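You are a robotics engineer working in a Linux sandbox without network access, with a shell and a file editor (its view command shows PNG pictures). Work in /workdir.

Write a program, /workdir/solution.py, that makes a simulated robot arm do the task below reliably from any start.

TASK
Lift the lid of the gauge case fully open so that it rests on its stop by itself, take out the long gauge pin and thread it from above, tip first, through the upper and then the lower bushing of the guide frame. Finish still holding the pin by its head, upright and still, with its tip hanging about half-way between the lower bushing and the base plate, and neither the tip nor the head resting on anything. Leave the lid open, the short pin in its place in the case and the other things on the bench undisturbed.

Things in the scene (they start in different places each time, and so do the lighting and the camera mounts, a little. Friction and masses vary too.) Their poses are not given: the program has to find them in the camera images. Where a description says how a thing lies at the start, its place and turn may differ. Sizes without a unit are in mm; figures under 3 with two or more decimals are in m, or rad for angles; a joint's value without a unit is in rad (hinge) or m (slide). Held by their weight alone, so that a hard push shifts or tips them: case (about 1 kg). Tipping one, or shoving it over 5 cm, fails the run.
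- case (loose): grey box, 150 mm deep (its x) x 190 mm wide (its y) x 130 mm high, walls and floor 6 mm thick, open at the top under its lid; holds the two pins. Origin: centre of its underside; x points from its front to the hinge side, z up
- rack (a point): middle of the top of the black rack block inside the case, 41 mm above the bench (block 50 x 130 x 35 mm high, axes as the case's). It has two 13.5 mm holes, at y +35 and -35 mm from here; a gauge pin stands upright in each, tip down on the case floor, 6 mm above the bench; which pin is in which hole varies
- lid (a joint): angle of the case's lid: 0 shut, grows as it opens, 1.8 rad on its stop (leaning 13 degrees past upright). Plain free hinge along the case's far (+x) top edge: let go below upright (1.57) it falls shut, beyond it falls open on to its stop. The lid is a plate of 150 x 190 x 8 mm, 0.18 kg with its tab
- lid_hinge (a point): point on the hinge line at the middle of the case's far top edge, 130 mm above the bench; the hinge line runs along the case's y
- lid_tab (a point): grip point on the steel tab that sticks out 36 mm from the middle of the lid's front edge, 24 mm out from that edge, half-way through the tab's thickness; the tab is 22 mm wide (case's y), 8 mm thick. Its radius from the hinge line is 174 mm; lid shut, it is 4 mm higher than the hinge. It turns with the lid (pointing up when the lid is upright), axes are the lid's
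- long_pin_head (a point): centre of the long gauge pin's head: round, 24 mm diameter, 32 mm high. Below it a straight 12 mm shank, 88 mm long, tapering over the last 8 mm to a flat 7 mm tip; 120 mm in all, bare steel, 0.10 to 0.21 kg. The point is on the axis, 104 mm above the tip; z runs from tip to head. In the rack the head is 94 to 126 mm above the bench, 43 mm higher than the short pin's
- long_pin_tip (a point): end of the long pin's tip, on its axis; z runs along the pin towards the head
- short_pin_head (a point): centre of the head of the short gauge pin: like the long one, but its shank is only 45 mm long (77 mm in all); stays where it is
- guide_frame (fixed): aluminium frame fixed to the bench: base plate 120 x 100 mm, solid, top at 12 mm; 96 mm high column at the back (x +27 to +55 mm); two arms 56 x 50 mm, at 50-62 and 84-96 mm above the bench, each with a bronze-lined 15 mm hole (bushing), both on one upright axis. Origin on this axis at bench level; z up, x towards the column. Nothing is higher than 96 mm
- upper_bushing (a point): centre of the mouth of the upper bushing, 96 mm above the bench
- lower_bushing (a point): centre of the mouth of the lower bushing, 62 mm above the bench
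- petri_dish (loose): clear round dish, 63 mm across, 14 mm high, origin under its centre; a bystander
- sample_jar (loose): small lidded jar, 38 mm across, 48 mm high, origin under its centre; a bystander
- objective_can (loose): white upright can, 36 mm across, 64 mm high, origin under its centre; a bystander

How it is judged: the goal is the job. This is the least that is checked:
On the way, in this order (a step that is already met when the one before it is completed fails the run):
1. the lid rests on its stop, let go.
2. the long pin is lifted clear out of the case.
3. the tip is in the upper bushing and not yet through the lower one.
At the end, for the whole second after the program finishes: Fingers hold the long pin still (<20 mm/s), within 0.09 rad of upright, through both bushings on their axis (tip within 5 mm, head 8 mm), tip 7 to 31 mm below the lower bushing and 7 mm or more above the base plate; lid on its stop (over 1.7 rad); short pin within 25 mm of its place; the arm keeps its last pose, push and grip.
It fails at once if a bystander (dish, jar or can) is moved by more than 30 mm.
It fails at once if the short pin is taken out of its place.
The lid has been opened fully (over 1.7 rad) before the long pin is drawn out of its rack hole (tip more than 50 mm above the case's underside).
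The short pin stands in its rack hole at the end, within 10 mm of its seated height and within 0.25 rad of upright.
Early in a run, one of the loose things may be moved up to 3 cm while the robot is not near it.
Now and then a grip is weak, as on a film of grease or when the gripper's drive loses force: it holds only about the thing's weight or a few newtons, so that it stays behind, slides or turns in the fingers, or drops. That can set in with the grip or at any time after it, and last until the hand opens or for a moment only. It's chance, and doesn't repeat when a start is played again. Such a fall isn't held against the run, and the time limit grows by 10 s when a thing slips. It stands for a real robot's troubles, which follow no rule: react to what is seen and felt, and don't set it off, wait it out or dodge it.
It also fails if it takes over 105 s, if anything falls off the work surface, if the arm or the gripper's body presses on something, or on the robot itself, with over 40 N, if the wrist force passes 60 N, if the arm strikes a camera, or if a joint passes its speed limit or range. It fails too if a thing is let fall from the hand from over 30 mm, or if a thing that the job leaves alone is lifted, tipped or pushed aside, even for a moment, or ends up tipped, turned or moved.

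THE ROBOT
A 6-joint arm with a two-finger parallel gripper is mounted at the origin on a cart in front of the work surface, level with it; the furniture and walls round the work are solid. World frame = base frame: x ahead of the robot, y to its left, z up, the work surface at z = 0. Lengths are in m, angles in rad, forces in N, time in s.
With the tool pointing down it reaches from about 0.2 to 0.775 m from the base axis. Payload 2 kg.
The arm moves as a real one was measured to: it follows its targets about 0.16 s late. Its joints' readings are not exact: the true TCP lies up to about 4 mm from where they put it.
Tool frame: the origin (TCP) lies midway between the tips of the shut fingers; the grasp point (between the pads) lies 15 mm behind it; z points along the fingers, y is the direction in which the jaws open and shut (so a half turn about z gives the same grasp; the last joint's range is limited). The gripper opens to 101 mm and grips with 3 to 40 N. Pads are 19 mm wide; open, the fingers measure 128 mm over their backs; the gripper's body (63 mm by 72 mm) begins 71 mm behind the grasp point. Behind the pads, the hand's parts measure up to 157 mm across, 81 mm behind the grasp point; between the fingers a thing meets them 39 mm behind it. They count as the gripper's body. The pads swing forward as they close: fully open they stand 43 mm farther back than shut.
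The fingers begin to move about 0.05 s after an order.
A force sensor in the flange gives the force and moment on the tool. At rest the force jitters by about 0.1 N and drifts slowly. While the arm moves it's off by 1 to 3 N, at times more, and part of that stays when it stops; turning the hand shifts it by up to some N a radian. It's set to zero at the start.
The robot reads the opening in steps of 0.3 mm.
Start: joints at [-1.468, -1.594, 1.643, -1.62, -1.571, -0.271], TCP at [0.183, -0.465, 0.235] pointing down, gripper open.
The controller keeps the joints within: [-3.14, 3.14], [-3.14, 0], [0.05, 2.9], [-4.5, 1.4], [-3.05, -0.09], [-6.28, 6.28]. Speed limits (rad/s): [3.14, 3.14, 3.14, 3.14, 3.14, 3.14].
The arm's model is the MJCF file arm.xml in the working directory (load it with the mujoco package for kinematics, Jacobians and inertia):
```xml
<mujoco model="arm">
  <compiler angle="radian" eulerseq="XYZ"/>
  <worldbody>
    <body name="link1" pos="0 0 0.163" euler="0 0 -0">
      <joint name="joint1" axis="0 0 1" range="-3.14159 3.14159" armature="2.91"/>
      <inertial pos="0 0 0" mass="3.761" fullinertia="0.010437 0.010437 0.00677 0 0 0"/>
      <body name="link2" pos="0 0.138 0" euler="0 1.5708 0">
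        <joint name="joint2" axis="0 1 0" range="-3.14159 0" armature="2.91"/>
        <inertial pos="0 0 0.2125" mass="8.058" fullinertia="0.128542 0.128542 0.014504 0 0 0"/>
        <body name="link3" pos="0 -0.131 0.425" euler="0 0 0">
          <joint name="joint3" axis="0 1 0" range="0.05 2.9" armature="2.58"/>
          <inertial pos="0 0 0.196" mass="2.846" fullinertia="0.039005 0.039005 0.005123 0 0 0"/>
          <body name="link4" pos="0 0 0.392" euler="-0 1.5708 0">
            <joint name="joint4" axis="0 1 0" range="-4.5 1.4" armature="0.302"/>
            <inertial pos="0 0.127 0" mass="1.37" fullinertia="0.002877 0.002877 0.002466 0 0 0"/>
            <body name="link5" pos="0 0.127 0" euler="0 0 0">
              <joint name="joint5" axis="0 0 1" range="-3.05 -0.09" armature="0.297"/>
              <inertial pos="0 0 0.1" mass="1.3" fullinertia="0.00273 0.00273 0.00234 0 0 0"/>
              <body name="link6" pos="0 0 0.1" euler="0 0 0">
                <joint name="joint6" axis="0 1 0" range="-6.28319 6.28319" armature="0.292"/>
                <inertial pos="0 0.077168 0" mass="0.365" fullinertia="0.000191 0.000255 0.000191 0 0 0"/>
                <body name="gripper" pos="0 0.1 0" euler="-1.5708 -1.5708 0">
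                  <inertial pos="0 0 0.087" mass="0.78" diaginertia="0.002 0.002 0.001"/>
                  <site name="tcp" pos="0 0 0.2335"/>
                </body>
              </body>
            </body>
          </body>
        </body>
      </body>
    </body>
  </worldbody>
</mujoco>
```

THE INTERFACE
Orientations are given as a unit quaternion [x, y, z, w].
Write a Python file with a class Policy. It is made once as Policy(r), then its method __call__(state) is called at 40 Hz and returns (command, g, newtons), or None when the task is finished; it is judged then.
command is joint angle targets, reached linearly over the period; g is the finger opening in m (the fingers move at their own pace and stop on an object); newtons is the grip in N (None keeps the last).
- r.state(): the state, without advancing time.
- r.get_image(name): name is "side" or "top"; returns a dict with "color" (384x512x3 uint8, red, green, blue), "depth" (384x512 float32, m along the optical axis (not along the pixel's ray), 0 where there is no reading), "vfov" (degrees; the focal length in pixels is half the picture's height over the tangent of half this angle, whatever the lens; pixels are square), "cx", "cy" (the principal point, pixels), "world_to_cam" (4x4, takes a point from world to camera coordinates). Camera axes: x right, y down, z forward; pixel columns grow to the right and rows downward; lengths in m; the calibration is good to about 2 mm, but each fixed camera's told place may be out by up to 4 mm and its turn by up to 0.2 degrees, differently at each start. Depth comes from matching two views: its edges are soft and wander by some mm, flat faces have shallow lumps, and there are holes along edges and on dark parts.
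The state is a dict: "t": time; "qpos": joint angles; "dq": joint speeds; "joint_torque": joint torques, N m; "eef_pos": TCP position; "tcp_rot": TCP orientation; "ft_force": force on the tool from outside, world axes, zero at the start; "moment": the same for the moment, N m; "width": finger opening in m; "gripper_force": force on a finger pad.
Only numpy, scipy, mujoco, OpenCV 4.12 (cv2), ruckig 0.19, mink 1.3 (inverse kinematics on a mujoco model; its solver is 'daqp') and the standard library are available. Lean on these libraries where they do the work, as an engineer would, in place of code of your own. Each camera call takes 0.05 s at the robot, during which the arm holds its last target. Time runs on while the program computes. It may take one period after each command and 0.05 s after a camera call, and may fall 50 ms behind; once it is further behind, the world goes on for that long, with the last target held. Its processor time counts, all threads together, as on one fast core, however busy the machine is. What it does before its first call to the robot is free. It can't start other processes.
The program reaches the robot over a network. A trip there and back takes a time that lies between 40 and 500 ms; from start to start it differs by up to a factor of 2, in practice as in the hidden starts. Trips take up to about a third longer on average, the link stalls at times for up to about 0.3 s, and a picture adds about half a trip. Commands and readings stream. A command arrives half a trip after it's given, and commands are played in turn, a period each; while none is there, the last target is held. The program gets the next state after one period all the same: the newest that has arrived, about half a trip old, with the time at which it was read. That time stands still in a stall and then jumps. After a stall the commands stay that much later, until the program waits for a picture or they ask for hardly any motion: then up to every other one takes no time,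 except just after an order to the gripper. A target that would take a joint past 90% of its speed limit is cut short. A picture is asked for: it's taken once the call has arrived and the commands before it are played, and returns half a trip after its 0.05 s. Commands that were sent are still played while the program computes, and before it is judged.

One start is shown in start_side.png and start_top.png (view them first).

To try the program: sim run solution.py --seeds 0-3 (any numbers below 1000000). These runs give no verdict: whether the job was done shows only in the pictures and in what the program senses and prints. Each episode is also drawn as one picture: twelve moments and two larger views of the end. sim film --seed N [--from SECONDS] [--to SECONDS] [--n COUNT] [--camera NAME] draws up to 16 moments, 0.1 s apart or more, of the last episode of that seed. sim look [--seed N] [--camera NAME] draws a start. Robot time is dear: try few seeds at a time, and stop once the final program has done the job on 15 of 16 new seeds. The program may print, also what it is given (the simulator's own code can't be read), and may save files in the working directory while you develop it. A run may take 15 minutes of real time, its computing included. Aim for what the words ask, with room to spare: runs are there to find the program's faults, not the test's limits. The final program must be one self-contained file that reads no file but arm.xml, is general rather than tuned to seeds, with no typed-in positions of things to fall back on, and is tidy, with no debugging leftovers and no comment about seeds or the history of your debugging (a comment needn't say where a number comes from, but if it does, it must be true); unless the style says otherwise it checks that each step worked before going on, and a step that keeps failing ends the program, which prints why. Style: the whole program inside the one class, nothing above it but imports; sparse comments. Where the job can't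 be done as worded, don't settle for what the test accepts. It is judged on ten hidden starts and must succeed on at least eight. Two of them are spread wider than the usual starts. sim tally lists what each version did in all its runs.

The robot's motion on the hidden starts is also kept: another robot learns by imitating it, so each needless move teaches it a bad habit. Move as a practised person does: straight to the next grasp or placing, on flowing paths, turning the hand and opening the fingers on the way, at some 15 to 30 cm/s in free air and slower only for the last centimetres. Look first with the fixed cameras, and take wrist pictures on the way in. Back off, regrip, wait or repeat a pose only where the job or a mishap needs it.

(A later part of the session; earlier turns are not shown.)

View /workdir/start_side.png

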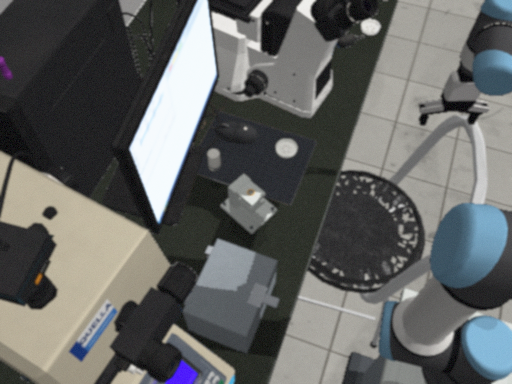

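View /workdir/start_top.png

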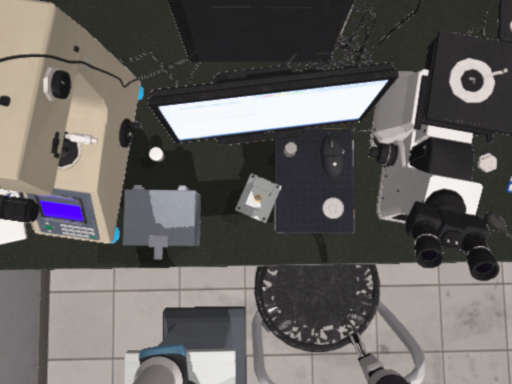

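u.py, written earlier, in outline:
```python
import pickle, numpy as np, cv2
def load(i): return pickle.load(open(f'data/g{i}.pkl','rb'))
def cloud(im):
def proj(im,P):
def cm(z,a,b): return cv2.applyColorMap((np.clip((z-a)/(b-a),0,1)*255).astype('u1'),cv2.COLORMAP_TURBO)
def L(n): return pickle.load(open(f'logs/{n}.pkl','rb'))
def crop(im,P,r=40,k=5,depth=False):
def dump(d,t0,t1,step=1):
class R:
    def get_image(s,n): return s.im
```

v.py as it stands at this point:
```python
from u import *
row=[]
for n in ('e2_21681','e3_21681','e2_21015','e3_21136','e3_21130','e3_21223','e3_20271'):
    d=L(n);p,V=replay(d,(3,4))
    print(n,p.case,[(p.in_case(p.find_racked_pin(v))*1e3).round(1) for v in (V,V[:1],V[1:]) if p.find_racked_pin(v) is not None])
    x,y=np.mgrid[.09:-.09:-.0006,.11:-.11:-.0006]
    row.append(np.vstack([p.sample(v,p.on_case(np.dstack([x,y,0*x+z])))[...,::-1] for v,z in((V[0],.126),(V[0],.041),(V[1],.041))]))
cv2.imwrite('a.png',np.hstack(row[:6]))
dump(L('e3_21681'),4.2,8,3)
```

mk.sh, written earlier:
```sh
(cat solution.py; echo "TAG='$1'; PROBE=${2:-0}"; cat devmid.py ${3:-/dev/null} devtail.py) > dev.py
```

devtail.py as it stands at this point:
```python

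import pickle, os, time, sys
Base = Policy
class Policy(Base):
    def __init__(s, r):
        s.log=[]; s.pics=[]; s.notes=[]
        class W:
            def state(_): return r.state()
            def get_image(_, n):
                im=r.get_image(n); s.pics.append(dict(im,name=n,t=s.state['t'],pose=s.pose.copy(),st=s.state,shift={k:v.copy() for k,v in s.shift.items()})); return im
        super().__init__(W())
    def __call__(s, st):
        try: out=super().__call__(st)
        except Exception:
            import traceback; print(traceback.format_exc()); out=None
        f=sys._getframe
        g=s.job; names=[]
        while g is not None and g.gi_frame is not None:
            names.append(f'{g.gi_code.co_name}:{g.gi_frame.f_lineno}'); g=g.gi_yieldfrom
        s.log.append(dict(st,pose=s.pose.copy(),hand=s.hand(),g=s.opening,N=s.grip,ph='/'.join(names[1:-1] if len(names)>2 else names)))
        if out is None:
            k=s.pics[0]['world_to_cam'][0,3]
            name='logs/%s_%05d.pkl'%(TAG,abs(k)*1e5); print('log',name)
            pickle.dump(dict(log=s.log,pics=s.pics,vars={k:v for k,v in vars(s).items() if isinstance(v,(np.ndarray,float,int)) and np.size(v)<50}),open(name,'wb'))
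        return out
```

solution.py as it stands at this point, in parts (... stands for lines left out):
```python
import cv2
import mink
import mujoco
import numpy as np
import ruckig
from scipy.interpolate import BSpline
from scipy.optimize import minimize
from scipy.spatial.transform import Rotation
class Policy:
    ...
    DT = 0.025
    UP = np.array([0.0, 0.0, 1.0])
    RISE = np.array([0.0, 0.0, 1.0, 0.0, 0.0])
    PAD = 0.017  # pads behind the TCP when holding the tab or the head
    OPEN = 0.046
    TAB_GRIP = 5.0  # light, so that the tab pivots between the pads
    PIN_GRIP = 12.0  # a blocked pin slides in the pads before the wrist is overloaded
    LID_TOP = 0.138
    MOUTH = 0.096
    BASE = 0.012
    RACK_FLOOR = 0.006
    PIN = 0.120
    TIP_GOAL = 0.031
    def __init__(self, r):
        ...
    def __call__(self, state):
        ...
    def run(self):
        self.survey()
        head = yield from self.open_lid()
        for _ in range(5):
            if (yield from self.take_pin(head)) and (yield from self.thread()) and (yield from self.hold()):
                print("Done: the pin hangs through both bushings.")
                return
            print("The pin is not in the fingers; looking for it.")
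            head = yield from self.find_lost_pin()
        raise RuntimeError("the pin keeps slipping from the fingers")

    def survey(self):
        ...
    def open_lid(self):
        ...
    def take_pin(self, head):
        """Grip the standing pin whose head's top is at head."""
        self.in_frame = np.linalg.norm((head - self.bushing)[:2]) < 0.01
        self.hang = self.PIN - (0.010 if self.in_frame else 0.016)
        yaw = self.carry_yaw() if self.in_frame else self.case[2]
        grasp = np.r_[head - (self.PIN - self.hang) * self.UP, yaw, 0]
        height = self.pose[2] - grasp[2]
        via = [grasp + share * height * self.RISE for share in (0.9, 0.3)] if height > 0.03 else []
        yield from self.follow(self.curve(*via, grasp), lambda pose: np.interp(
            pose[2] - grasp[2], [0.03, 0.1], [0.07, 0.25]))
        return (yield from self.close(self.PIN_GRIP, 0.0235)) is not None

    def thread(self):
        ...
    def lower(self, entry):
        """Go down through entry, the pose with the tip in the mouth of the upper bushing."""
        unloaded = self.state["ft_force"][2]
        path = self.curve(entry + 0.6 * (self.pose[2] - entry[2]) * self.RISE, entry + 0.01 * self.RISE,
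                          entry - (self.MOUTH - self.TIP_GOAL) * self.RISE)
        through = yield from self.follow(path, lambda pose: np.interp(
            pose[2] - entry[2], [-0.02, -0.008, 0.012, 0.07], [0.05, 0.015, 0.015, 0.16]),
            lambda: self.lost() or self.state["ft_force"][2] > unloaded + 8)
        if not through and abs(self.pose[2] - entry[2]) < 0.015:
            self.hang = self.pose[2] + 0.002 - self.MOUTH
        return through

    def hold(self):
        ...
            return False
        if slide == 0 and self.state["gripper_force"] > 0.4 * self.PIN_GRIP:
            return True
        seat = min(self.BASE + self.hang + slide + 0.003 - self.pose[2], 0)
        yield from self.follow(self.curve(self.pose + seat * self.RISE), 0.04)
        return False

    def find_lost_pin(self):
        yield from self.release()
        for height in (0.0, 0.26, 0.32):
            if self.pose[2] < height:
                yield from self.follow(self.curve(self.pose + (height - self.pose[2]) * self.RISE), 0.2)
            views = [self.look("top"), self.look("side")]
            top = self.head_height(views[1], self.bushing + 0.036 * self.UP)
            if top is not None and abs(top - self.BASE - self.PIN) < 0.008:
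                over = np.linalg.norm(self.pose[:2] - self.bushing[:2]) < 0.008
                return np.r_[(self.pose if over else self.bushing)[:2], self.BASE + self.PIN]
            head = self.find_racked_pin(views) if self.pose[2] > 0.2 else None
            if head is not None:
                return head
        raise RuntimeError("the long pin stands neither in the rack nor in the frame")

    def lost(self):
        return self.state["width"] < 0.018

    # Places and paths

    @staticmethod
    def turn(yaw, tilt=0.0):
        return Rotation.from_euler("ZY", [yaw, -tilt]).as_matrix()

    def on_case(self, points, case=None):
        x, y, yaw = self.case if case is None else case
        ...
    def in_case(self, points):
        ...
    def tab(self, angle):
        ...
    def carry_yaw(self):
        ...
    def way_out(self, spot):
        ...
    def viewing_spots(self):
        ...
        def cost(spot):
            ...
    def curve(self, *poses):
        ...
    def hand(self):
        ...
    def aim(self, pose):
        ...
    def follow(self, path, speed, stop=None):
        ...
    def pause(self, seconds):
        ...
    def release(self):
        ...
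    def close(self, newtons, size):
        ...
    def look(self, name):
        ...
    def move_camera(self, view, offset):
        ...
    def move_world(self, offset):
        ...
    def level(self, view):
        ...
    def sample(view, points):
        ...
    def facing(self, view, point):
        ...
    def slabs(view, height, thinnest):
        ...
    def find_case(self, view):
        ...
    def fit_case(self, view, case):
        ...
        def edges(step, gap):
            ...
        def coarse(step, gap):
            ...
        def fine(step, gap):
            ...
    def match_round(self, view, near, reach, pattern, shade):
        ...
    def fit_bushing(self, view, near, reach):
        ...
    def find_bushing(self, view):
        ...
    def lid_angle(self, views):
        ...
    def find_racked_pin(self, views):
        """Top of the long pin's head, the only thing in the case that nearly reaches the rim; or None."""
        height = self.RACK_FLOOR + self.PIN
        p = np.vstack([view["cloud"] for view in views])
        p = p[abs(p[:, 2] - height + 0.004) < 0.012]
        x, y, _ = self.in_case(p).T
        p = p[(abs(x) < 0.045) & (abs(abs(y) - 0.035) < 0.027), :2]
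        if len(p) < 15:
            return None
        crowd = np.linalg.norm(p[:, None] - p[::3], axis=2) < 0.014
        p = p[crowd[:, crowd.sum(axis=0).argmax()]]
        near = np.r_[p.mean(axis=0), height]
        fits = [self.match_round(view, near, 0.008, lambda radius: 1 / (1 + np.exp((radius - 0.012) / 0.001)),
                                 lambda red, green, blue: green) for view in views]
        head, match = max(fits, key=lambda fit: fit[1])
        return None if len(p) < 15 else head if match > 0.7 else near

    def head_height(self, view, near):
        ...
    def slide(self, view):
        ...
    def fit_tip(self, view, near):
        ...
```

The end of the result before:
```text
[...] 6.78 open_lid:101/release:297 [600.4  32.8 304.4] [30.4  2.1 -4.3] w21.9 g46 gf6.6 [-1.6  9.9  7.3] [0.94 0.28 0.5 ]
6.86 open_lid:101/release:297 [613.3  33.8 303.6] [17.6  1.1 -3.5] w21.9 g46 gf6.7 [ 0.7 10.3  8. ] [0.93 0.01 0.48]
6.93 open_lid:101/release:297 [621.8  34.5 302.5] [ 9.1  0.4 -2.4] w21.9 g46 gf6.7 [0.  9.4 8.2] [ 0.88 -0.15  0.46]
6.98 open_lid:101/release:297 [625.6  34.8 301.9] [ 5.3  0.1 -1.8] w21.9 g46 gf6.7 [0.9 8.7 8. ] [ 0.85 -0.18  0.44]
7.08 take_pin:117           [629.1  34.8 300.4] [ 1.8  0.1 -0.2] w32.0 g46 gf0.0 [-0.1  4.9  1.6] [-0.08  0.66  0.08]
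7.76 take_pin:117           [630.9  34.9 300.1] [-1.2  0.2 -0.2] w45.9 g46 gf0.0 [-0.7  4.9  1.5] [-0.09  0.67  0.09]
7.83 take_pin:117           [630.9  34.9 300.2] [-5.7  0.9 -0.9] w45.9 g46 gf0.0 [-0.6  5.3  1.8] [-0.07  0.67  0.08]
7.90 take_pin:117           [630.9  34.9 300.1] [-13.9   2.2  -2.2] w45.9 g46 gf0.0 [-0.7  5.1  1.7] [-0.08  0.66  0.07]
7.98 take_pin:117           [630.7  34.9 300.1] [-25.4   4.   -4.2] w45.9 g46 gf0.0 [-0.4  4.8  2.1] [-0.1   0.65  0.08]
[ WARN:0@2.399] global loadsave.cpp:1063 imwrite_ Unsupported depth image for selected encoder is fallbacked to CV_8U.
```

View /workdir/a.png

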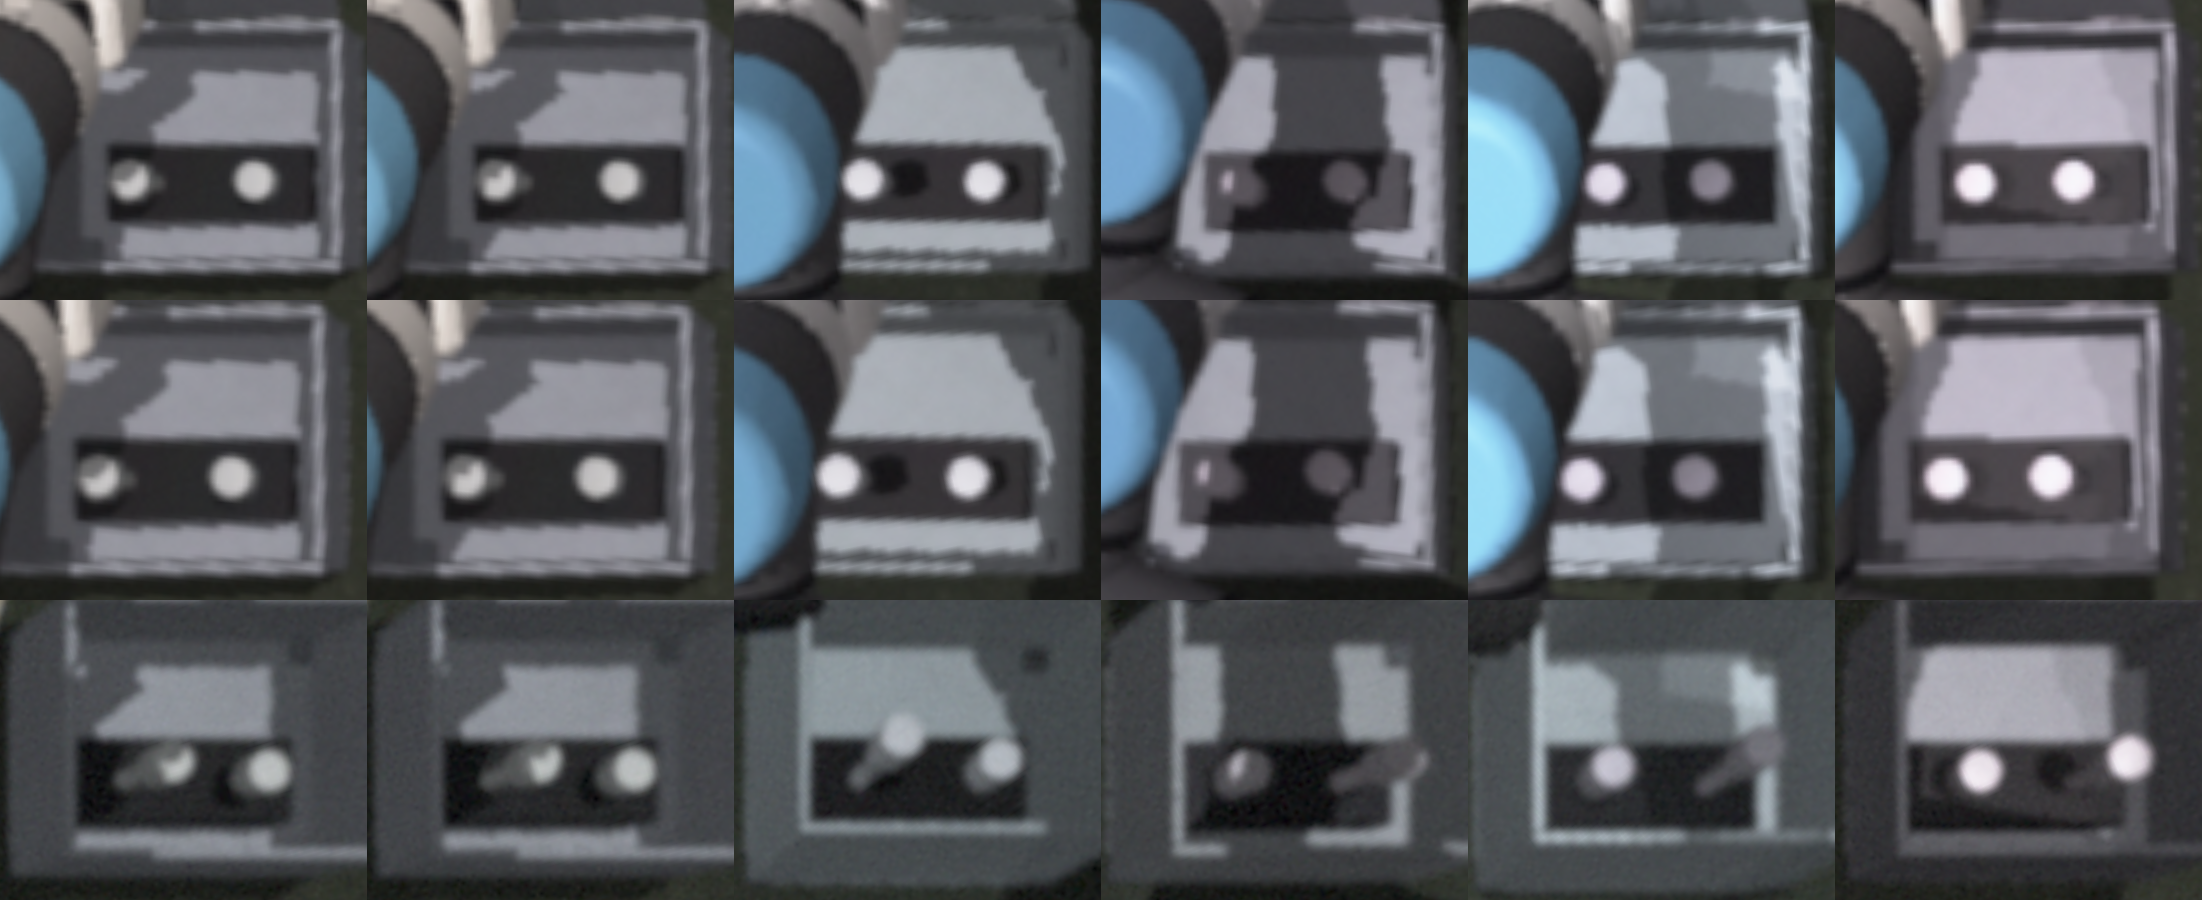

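```bash
cd /workdir; python - <<'E'
s=open('solution.py').read()
def rep(a,b):
    global s
    assert s.count(a)==1,a
    s=s.replace(a,b)
rep('''        return (yield from self.close(self.PIN_GRIP, 0.0235)) is not None
''','''        self.unloaded = self.state
        for _ in range(3):
            if (yield from self.close(self.PIN_GRIP, 0.0235)) is None:
                return False
            yield from self.pause(0.05)
            if not self.weak():
                return True
            print("The grip is weak; taking hold again.")
            yield from self.release()
            yield from self.pause(0.3)
        raise RuntimeError("the gripper does not reach its force")
''')
a=s.index('        unloaded = self.state["ft_force"][2]'); b=s.index('    def find_lost_pin')
s=s[:a]+'''        self.unloaded = self.state
        path = self.curve(entry + 0.6 * (self.pose[2] - entry[2]) * self.RISE, entry + 0.01 * self.RISE,
                          entry - (self.MOUTH - self.TIP_GOAL) * self.RISE)

        def blocked():
            inside = self.pose[2] < entry[2] - 0.016
            if inside:
                path[:] += self.give_way()
            return self.lost() or self.state["ft_force"][2] - self.unloaded["ft_force"][2] > (18 if inside else 8)

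        if (yield from self.follow(path, lambda pose: np.interp(
                pose[2] - entry[2], [-0.02, -0.008, 0.012, 0.07], [0.05, 0.015, 0.015, 0.16]), blocked)):
            return True
        if abs(self.pose[2] - entry[2]) < 0.016:
            self.hang = self.pose[2] + 0.002 - self.MOUTH
        return False

    def give_way(self):
        """One period's step away from a bushing's wall; the moment is steadier than the force reading."""
        mx, my, _ = self.state["moment"] - self.unloaded["moment"]
        push = np.array([-my, mx]) / 0.27
        size = np.linalg.norm(push)
        return np.r_[push / size * min(0.002 * size, 0.004) * self.DT, 0, 0, 0] if size > 0.7 else np.zeros(5)

    def hold(self):
        """Bring the tip to its height and check that the pin stays put in the fingers."""
        goal = np.r_[self.pose[:2], self.TIP_GOAL + self.hang, self.pose[3:]]
        if abs(goal[2] - self.pose[2]) > 0.001:
            yield from self.follow(self.curve(goal), 0.05, self.lost)
        for tick in range(40):
            step = self.give_way()
            if tick >= 12 and not step.any():
                break
            self.aim(self.pose + step)
            yield
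        slide = self.slide(self.look("side"))
        yield
        if self.lost() or slide is None:
            return False
        if slide == 0 and not self.weak():
            return True
        seat = min(self.BASE + self.hang + slide + 0.003 - self.pose[2], 0)
        yield from self.follow(self.curve(self.pose + seat * self.RISE), 0.04)
        return False

'''+s[b:]
rep('''    # Places and paths
''','''    def weak(self):
        return self.state["gripper_force"] < 0.55 * self.grip

    # Places and paths
''')
rep('''        return None if len(p) < 15 else head if match > 0.7 else near
''','''        x, y, z = self.in_case(head if match > 0.7 else near)[0]
        # The pin may lean, so along the jaws aim between its head and its hole.
        return self.on_case([x, (y + np.copysign(0.035, y)) / 2, z]) if len(p) >= 15 else None
''')
rep("The pin is not in the fingers; looking for it.","The pin has slipped; taking it again.")
open('solution.py','w').write(s)
E
cat >> devtail.py <<'E'
E
sed -i "s/print('log',name)/print('log',name, 'min gf while holding', sorted(round(l['gripper_force'],1) for l in s.log if l['g']==0 and 'close' not in l['ph'] and l['N']>6)[:1])/" devtail.py
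sh mk.sh e4; sim run dev.py --seeds 6-13 | grep -v drawn
```

```text
seed 6: ran (19.96 s)
  peaks (forces smoothed over 0.04 s; joint_speed as a share of its limit): {'wrist_N': 4.95, 'joint_speed': 0.61}
  printed:
    4.9 close [-0.1 -1.9 -0. ] 21.9 6.9
    lid 1.81 case [548.6  19.8 -46.1] B [ 531.2 -168.1]
    10.3 close [0.  0.4 0. ] 23.5 10.7
      head dz 0.7
    13.3 tip [2.4 2.2 0. ] 0.99 spot [  0.   0. 140.]
      head dz 0.4
    hold True dM/0.3 [-0. -0. -0.] dF [-0.8  0.6  0.8]
    Done: the pin hangs through both bushings.
    log logs/e4_24267.pkl min gf while holding [10.6]
seed 7: ran (18.87 s)
  peaks (forces smoothed over 0.04 s; joint_speed as a share of its limit): {'wrist_N': 5.15, 'joint_speed': 0.56}
  printed:
    4.4 close [ 0.1 -1.2 -0. ] 21.9 6.8
    lid 1.79 case [538.1 -81.  102.7] B [ 524.5 -302.2]
    9.8 close [ 0.1 -1.4 -0. ] 23.5 10.7
      head dz -1.7
    12.9 tip [4.2 1.7 0. ] 0.96 spot [-38.2 -11.8  80. ]
      head dz 0.0
    hold True dM/0.3 [-0.   0.   0.1] dF [-0.4 -1.   0.6]
    Done: the pin hangs through both bushings.
    log logs/e4_23559.pkl min gf while holding [10.6]
seed 8: ran (24.95 s)
  peaks (forces smoothed over 0.04 s; joint_speed as a share of its limit): {'wrist_N': 5.74, 'joint_speed': 0.49}
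  printed:
    4.9 close [-0.   0.4  0. ] 21.9 6.9
    lid 1.80 case [534.9 -20.9 113.8] B [ 578.  -258.4]
    10.6 close [ 0.1 -0.6 -0. ] 23.5 10.7
    The pin has slipped; taking it again.
      head dz None
    15.1 close [ 0.1 -1.1 -0. ] 24.0 10.4
      head dz -3.4
    18.4 tip [1.5 7.7 0. ] 0.98 spot [  0.   0. 120.]
      head dz -0.3
    hold True dM/0.3 [-0.1  0.3 -0.1] dF [-1.3 -0.6  0.8]
    Done: the pin hangs through both bushings.
    log logs/e4_21361.pkl min gf while holding [0.0]
seed 9: ran (19.96 s)
  peaks (forces smoothed over 0.04 s; joint_speed as a share of its limit): {'wrist_N': 5.83, 'joint_speed': 0.46}
  printed:
    4.7 close [-0.6 -5.7 -0. ] 22.2 7.2
    lid 1.81 case [ 585.6   31.1 -105.9] B [ 468.5 -296.9]
    10.3 close [0.4 4.  0. ] 23.5 10.8
      head dz 0.2
    13.8 tip [ 6.1 -3.2  0. ] 0.97 spot [-19.6  -4.  100. ]
      head dz -1.9
    hold True dM/0.3 [ 0.3 -0.1 -0.1] dF [0.2 0.5 0.6]
    Done: the pin hangs through both bushings.
    log logs/e4_21055.pkl min gf while holding [10.7]
seed 10: ran (20.01 s)
  peaks (forces smoothed over 0.04 s; joint_speed as a share of its limit): {'wrist_N': 8.01, 'joint_speed': 0.58}
  printed:
    4.8 close [-0.8 -5.7 -0. ] 22.2 5.8
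    lid 1.82 case [ 524.5  -78.6 -140.6] B [ 497.  -312.9]
    10.7 close [0.1 0.4 0. ] 23.5 10.6
      head dz -0.0
    13.9 tip [2.1 2.3 0. ] 0.99 spot [-19.5  -4.6  80. ]
      head dz 0.7
    hold True dM/0.3 [ 0.4 -0.2 -0.1] dF [-0.5  0.5 -0.3]
    Done: the pin hangs through both bushings.
    log logs/e4_22531.pkl min gf while holding [10.6]
seed 11: ran (19.57 s)
  peaks (forces smoothed over 0.04 s; joint_speed as a share of its limit): {'wrist_N': 6.15, 'joint_speed': 0.57}
  printed:
    4.6 close [-0.4 -2.1 -0. ] 21.9 6.9
    lid 1.80 case [ 517.6  -54.7 -189.2] B [ 547.9 -301. ]
    10.2 close [-0.1 -0.4 -0. ] 23.5 10.7
      head dz -0.2
    13.3 tip [ 3.9 -0.5  0. ] 0.99 spot [ 18.9   6.5 120. ]
      head dz 0.0
    hold True dM/0.3 [ 0. -0. -0.] dF [ 0.8 -0.7 -0.1]
    Done: the pin hangs through both bushings.
    log logs/e4_22392.pkl min gf while holding [10.7]
seed 12: ran (21.25 s)
  peaks (forces smoothed over 0.04 s; joint_speed as a share of its limit): {'wrist_N': 4.85, 'joint_speed': 0.41}
  printed:
    5.2 close [ 0.1 -0.7 -0. ] 21.9 7.1
    lid 1.77 case [564.8  -8.3 185.3] B [ 536.9 -355.2]
    11.0 close [ 0.1 -0.4 -0. ] 23.5 10.7
      head dz 0.4
    14.6 tip [4.  0.6 0. ] 0.97 spot [ 38.6  10.5 140. ]
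      head dz 2.4
    hold True dM/0.3 [-0.1  0.1 -0. ] dF [0.7 0.5 0.2]
    Done: the pin hangs through both bushings.
    log logs/e4_24257.pkl min gf while holding [10.6]
seed 13: ran (19.43 s)
  peaks (forces smoothed over 0.04 s; joint_speed as a share of its limit): {'wrist_N': 6.9, 'joint_speed': 0.49}
  printed:
    4.4 close [-0.2 -2.  -0. ] 21.9 6.9
    lid 1.80 case [521.5 -29.8 -99.7] B [ 597.5 -343.4]
    10.0 close [-0.  -0.4 -0. ] 23.5 10.7
      head dz -0.6
    13.5 tip [0.9 0.3 0. ] 0.98 spot [ 0.  0. 80.]
      head dz -2.4
    hold True dM/0.3 [-0.1  0.  -0.1] dF [-1.2 -0.2  0.7]
    Done: the pin hangs through both bushings.
    log logs/e4_20211.pkl min gf while holding [10.7]
8 run
```

```bash
cd /workdir; ls -t pics | head -9; cat > v.py <<'E'
from u import *
d=L('e4_21361');dump(d,10.5,12,2);print()
dump(L('e4_23559'),12.5,19,4)
E
python v.py; cp $(ls -t pics/film_*_8.png | head -1) a.png
```

View /workdir/a.png

```text
film_28_13.png
film_28_12.png
film_28_11.png
film_28_10.png
film_28_9.png
film_28_8.png
film_28_7.png
film_28_6.png
film_20_5.png
10.50 take_pin:121/close:534 [511.5  11.6 110.1] [-0.   0.  -0.1] w23.8 g0 gf7.3 [6.2 1.  4. ] [-0.21  0.05 -0.06]
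10.55 take_pin:123           [511.6  11.5 110.2] [-0.1  0.1 -0.2] w23.5 g0 gf10.7 [ 6.5 -0.1  1.8] [-0.27  0.01 -0.05]
10.59 thread:140             [511.6  11.5 110.2] [-0.1  0.1 -0.2] w23.5 g0 gf10.7 [ 6.7 -0.2  2.3] [-0.28  0.01 -0.07]
10.62 thread:140             [511.6  11.5 110.2] [-0.1  0.1  0.4] w23.5 g0 gf10.7 [ 6.8 -0.5  2.3] [-0.26  0.   -0.07]
10.69 thread:140             [511.6  11.5 110.2] [-0.1  0.1  2.4] w23.5 g0 gf10.7 [6.3 0.1 2.2] [-0.26  0.01 -0.07]
10.74 thread:140             [511.6  11.5 110.2] [-0.1  0.1  6. ] w23.5 g0 gf10.7 [ 6.7 -0.6  2.1] [-0.27  0.01 -0.06]
10.80 thread:140             [511.6  11.5 110.2] [-0.1  0.1 10.8] w23.5 g0 gf10.7 [ 6.9 -0.1  2.6] [-0.26  0.02 -0.06]
10.85 thread:140             [511.5  11.5 110.1] [-0.1  0.1 15.9] w23.5 g0 gf11.4 [ 6.9 -0.4  1.6] [-0.15 -0.03 -0.06]
10.90 thread:140             [511.5  11.5 110.1] [-0.1  0.1 20.8] w23.5 g0 gf11.3 [ 7.3 -0.3  0.1] [-0.18 -0.05 -0.07]
10.94 thread:140             [511.4  11.6 110.3] [ 0.1  0.1 25.7] w23.5 g0 gf11.2 [ 6.6 -0.3 -0.9] [-0.18 -0.02 -0.07]
11.00 thread:140             [511.3  11.6 111.3] [ 0.1  0.  29.8] w23.5 g0 gf10.9 [ 6.7  1.  -0.8] [-0.21 -0.03 -0.09]
11.02 thread:140             [511.3  11.6 111.8] [ 0.2  0.  35.1] w23.5 g0 gf10.7 [ 7.2  1.4 -1.1] [-0.2  -0.02 -0.08]
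11.02 thread:140             [511.3  11.6 111.8] [ 0.2  0.  41.5] w23.5 g0 gf10.7 [ 7.2  1.4 -1.1] [-0.2  -0.02 -0.08]
11.02 thread:140             [511.3  11.6 111.8] [ 0.2  0.  48.7] w23.5 g0 gf10.7 [ 7.2  1.4 -1.1] [-0.2  -0.02 -0.08]
11.02 thread:140             [511.3  11.6 111.8] [ 0.2  0.  56.7] w23.5 g0 gf10.7 [ 7.2  1.4 -1.1] [-0.2  -0.02 -0.08]
11.23 thread:140             [511.5  11.6 126.6] [-0.   0.  50.9] w23.2 g0 gf10.7 [ 6.1  0.8 -0.6] [-0.05 -0.04 -0.06]
11.30 thread:140             [511.6  11.6 130.3] [-0.1  0.  57.2] w23.0 g0 gf10.7 [ 6.9  1.2 -0.5] [-0.04 -0.02 -0.07]
11.35 thread:140             [511.6  11.6 131.7] [-0.1  0.  66.9] w23.0 g0 gf10.7 [ 6.8  0.6 -1.2] [-0.03 -0.02 -0.08]
11.39 thread:140             [511.5  11.6 132.5] [-0.   0.  78.3] w23.0 g0 gf10.7 [ 6.8  0.7 -2.5] [-0.04 -0.04 -0.06]
11.45 thread:140             [511.3  11.6 134.7] [ 0.2 -0.1 88.7] w22.7 g0 gf10.7 [ 6.   1.4 -2.7] [-0.02 -0.02 -0.07]
11.49 thread:140             [511.3  11.6 137.3] [ 0.5 -1.5 98.3] w22.4 g0 gf10.7 [ 7.2  0.4 -2.3] [-0.03 -0.03 -0.07]
11.53 thread:140             [511.3  11.6 140. ] [  1.3  -5.  107.2] w22.2 g0 gf10.4 [ 7.8  0.1 -2. ] [-0.01 -0.02 -0.06]
11.60 thread:140             [511.4  11.6 147.9] [  2.4 -10.2 109.7] w8.5 g0 gf0.0 [ 7.1  1.7 -0.1] [-0.01 -0.   -0.08]
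11.65 thread:140             [511.5  11.6 154.2] [  3.6 -15.4 110.6] w0.5 g0 gf0.0 [ 6.9  0.8 -1.7] [-0.02 -0.01 -0.06]
11.70 thread:140             [511.5  11.6 161.3] [  4.3 -18.3 106.8] w0.0 g0 gf0.0 [ 6.1  0.7 -0.4] [-0.02 -0.01 -0.08]
11.75 thread:140             [511.6  11.6 169.3] [  4.3 -18.8  99.3] w-0.0 g0 gf0.0 [ 6.6  1.3 -0.5] [-0.01 -0.02 -0.08]
11.79 find_lost_pin:212/release:329 [511.6  11.6 176.7] [  4.3 -18.8  91.9] w-0.0 g46 gf0.0 [ 6.8 -0.2  0.2] [ 0.   -0.02 -0.07]
11.85 find_lost_pin:212/release:329 [511.7  11.5 188.3] [  4.2 -18.8  80.3] w-0.0 g46 gf0.0 [ 6.7  0.8 -0.2] [ 0.   -0.02 -0.06]
11.90 find_lost_pin:212/release:329 [511.8  11.5 199.3] [  4.1 -18.7  69.3] w-0.0 g46 gf0.0 [ 5.8  0.7 -0.1] [ 0.01 -0.03 -0.08]
11.95 find_lost_pin:212/release:329 [512.   11.2 210.9] [  3.9 -18.4  57.7] w-0.0 g46 gf0.0 [ 7.6  0.9 -0.3] [ 0.06 -0.01 -0.07]
12.00 find_lost_pin:212/release:329 [512.3  10.2 222.8] [  3.6 -17.5  45.8] w-0.0 g46 gf0.0 [ 6.7  2.6 -0.5] [ 0.08  0.01 -0.06]

12.90 thread:155/lower:543/lower:176 [ 486.2 -313.7  279.8] [ 0.1 -0.2  0.1] w23.5 g0 gf10.9 [-3.9 -1.5 -1.9] [-0.06  0.09  0.04]
12.99 thread:155/lower:543/lower:176 [ 486.2 -313.9  279.8] [ 3.   0.8 -2.6] w23.5 g0 gf10.9 [-4.3 -1.5 -2. ] [-0.04  0.08  0.05]
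13.10 thread:155/lower:543/lower:176 [ 486.2 -313.9  279.8] [ 10.5   3.1 -10.2] w23.5 g0 gf10.9 [-4.5 -1.6 -2. ] [-0.04  0.11  0.05]
13.20 thread:155/lower:543/lower:176 [ 486.6 -313.8  279.5] [ 20.1   5.9 -21.4] w23.5 g0 gf10.9 [-4.3 -2.1 -1.7] [-0.07  0.15  0.04]
13.29 thread:155/lower:543/lower:176 [ 489.  -313.2  277.3] [ 25.1   7.5 -29.7] w23.5 g0 gf10.9 [-3.8 -2.6 -1. ] [-0.09  0.19  0.07]
13.41 thread:155/lower:543/lower:176 [ 496.4 -311.1  269.7] [ 21.4   6.5 -29.6] w23.5 g0 gf10.9 [-4.5 -2.8 -1.5] [-0.08  0.16  0.06]
13.51 thread:155/lower:543/lower:176 [ 504.8 -308.5  259.7] [ 15.2   4.6 -27.3] w23.5 g0 gf10.9 [-4.5 -3.  -1.7] [-0.06  0.06  0.06]
13.60 thread:155/lower:543/lower:176 [ 511.2 -306.5  250.7] [  9.    2.7 -23.9] w23.5 g0 gf10.9 [-3.6 -2.3 -3. ] [-0.05  0.03  0.06]
13.71 thread:155/lower:543/lower:176 [ 516.3 -305.   241.6] [  3.9   1.1 -19.5] w23.5 g0 gf10.9 [-4.8 -2.6 -2.6] [-0.05  0.06  0.05]
13.80 thread:155/lower:543/lower:176 [ 518.7 -304.2  234.7] [  1.6   0.4 -16.3] w23.5 g0 gf10.9 [-3.4 -2.3 -1.2] [-0.05  0.05  0.06]
13.90 thread:155/lower:543/lower:176 [ 519.7 -303.9  228.5] [  0.5   0.1 -12.8] w23.5 g0 gf10.9 [-5.2 -2.2 -3. ] [-0.06  0.09  0.06]
14.01 thread:155/lower:543/lower:176 [ 520.  -303.8  223.1] [ 0.2 -0.  -9.6] w23.5 g0 gf10.9 [-4.4 -2.  -2.6] [-0.05  0.08  0.06]
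14.10 thread:155/lower:543/lower:176 [ 520.1 -303.8  219.6] [ 0.1 -0.1 -7.7] w23.5 g0 gf10.9 [-4.  -2.3 -2. ] [-0.07  0.09  0.07]
14.20 thread:155/lower:543/lower:176 [ 520.2 -303.8  216.6] [ 0.1 -0.1 -6.3] w23.5 g0 gf10.9 [-5.5 -2.9 -1.4] [-0.06  0.13  0.07]
14.30 thread:155/lower:543/lower:176 [ 520.2 -303.8  214.2] [ 0.1 -0.1 -5.4] w23.5 g0 gf10.9 [-5.1 -2.6 -1.6] [-0.06  0.13  0.06]
14.40 thread:155/lower:543/lower:176 [ 520.2 -303.8  212.4] [ 0.1 -0.1 -5. ] w23.5 g0 gf10.9 [-4.1 -2.5 -1.8] [-0.06  0.1   0.07]
14.49 thread:155/lower:543/lower:176 [ 520.2 -303.8  210.9] [ 0.1 -0.1 -5. ] w23.5 g0 gf10.9 [-5.1 -2.4 -2.1] [-0.05  0.11  0.05]
14.61 thread:155/lower:543/lower:176 [ 520.2 -303.8  209.1] [ 0.1 -0.1 -4.7] w23.5 g0 gf10.9 [-4.8 -2.3 -3.1] [-0.07  0.11  0.06]
14.70 thread:155/lower:543/lower:176 [ 520.2 -303.8  207.7] [ 0.1 -0.1 -4.8] w23.5 g0 gf10.9 [-4.4 -2.3 -2.4] [-0.07  0.08  0.07]
14.80 thread:155/lower:543/lower:176 [ 520.2 -303.8  206.2] [ 0.1 -0.1 -4.8] w23.5 g0 gf10.9 [-4.6 -2.5 -1.5] [-0.08  0.1   0.07]
14.90 thread:155/lower:543/lower:176 [ 520.2 -303.8  204.7] [ 0.1 -0.1 -4.8] w23.5 g0 gf10.9 [-4.  -2.6 -1.5] [-0.07  0.09  0.06]
14.99 thread:155/lower:543/lower:176 [ 520.2 -303.8  203.3] [ 0.1 -0.1 -5. ] w23.5 g0 gf10.9 [-4.8 -2.8 -1.9] [-0.07  0.08  0.07]
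15.10 thread:155/lower:543/lower:176 [ 520.2 -303.8  201.7] [ 0.1 -0.1 -4.8] w23.5 g0 gf10.9 [-4.  -2.1 -1.3] [-0.04  0.1   0.05]
15.20 thread:155/lower:543/lower:176 [ 520.2 -303.8  200.2] [ 0.1 -0.1 -4.8] w23.5 g0 gf10.9 [-3.8 -2.5 -2. ] [-0.07  0.11  0.07]
15.30 thread:155/lower:543/lower:176 [ 520.2 -303.8  198.7] [ 0.1 -0.1 -4.8] w23.5 g0 gf10.9 [-3.9 -2.7 -1.3] [-0.06  0.08  0.05]
15.41 thread:155/lower:543/lower:176 [ 520.2 -303.8  197.1] [ 0.1 -0.1 -4.8] w23.5 g0 gf10.9 [-4.8 -2.4 -2. ] [-0.05  0.11  0.06]
15.51 thread:155/lower:543/lower:176 [ 520.2 -303.8  195.8] [ 0.1 -0.1 -5. ] w23.5 g0 gf10.9 [-4.9 -2.2 -1.4] [-0.05  0.09  0.05]
15.60 thread:155/lower:543/lower:176 [ 520.2 -303.8  194.5] [ 0.1 -0.1 -5.7] w23.5 g0 gf10.9 [-5.1 -2.3 -1.5] [-0.06  0.13  0.07]
15.68 thread:155/lower:543/lower:176 [ 520.2 -303.8  193.3] [ 0.1 -0.1 -7.1] w23.5 g0 gf10.9 [-4.5 -2.4 -1.7] [-0.08  0.11  0.07]
15.81 thread:155/lower:543/lower:176 [ 520.2 -303.8  191.4] [ 0.1 -0.1 -8.6] w23.5 g0 gf10.9 [-4.5 -1.6 -1.8] [-0.03  0.1   0.05]
15.91 thread:155/lower:543/lower:176 [ 520.2 -303.8  189.6] [  0.1  -0.1 -11.3] w23.5 g0 gf10.9 [-4.3 -1.3 -1.3] [-0.03  0.1   0.05]
15.99 thread:155/lower:543/lower:176 [ 520.2 -303.8  187.7] [  0.1  -0.  -14.4] w23.5 g0 gf10.9 [-4.4 -2.1 -1.1] [-0.05  0.1   0.06]
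16.09 thread:155/lower:543/lower:176 [ 520.2 -303.8  184.7] [  0.1  -0.1 -16.5] w23.5 g0 gf10.9 [-5.  -2.7 -1.4] [-0.05  0.11  0.05]
16.21 thread:155/lower:543/lower:176 [ 520.2 -303.8  180.2] [  0.1  -0.  -17. ] w23.5 g0 gf10.9 [-4.  -2.4 -2.2] [-0.05  0.08  0.05]
16.28 thread:155/lower:543/lower:176 [ 520.2 -303.8  176.8] [  0.1  -0.1 -18.5] w23.5 g0 gf10.9 [-4.2 -1.8 -2.4] [-0.05  0.11  0.05]
16.41 thread:155/lower:543/lower:176 [ 520.2 -303.8  170.7] [  0.1  -0.1 -17.4] w23.5 g0 gf10.9 [-3.7 -2.7 -1.9] [-0.06  0.08  0.07]
16.51 thread:155/lower:543/lower:176 [ 520.2 -303.8  165.7] [  0.1  -0.1 -17.5] w23.5 g0 gf10.9 [-4.5 -1.6 -1.2] [-0.05  0.1   0.05]
16.61 thread:155/lower:543/lower:176 [ 520.2 -303.8  160.8] [  0.1  -0.1 -17.5] w23.5 g0 gf10.9 [-4.4 -2.1 -2.3] [-0.06  0.1   0.06]
16.70 thread:155/lower:543/lower:176 [ 520.2 -303.8  156.2] [  0.1  -0.1 -17.9] w23.5 g0 gf10.9 [-3.7 -2.  -2.5] [-0.06  0.1   0.04]
16.80 thread:155/lower:543/lower:176 [ 520.2 -303.8  151.2] [  0.1  -0.1 -16.1] w23.5 g0 gf10.9 [-3.5 -2.5 -1.8] [-0.06  0.1   0.05]
16.89 hold:545               [ 520.2 -303.8  146.6] [  0.1  -0.1 -11.6] w23.5 g0 gf10.9 [-4.2 -2.4 -1.8] [-0.07  0.11  0.05]
16.99 hold:545               [ 520.2 -303.8  141.6] [ 0.1 -0.1 -6.6] w23.5 g0 gf10.9 [-4.2 -3.  -1.8] [-0.07  0.09  0.06]
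17.10 hold:545               [ 520.1 -303.8  137.2] [ 0.1 -0.1 -2.2] w23.5 g0 gf10.9 [-3.9 -2.  -2.5] [-0.06  0.08  0.05]
17.45                        [ 520.2 -303.7  134.8] [ 0.1 -0.1  0.2] w23.5 g0 gf10.9 [-4.3 -2.3 -1.5] [-0.06  0.09  0.05]
```

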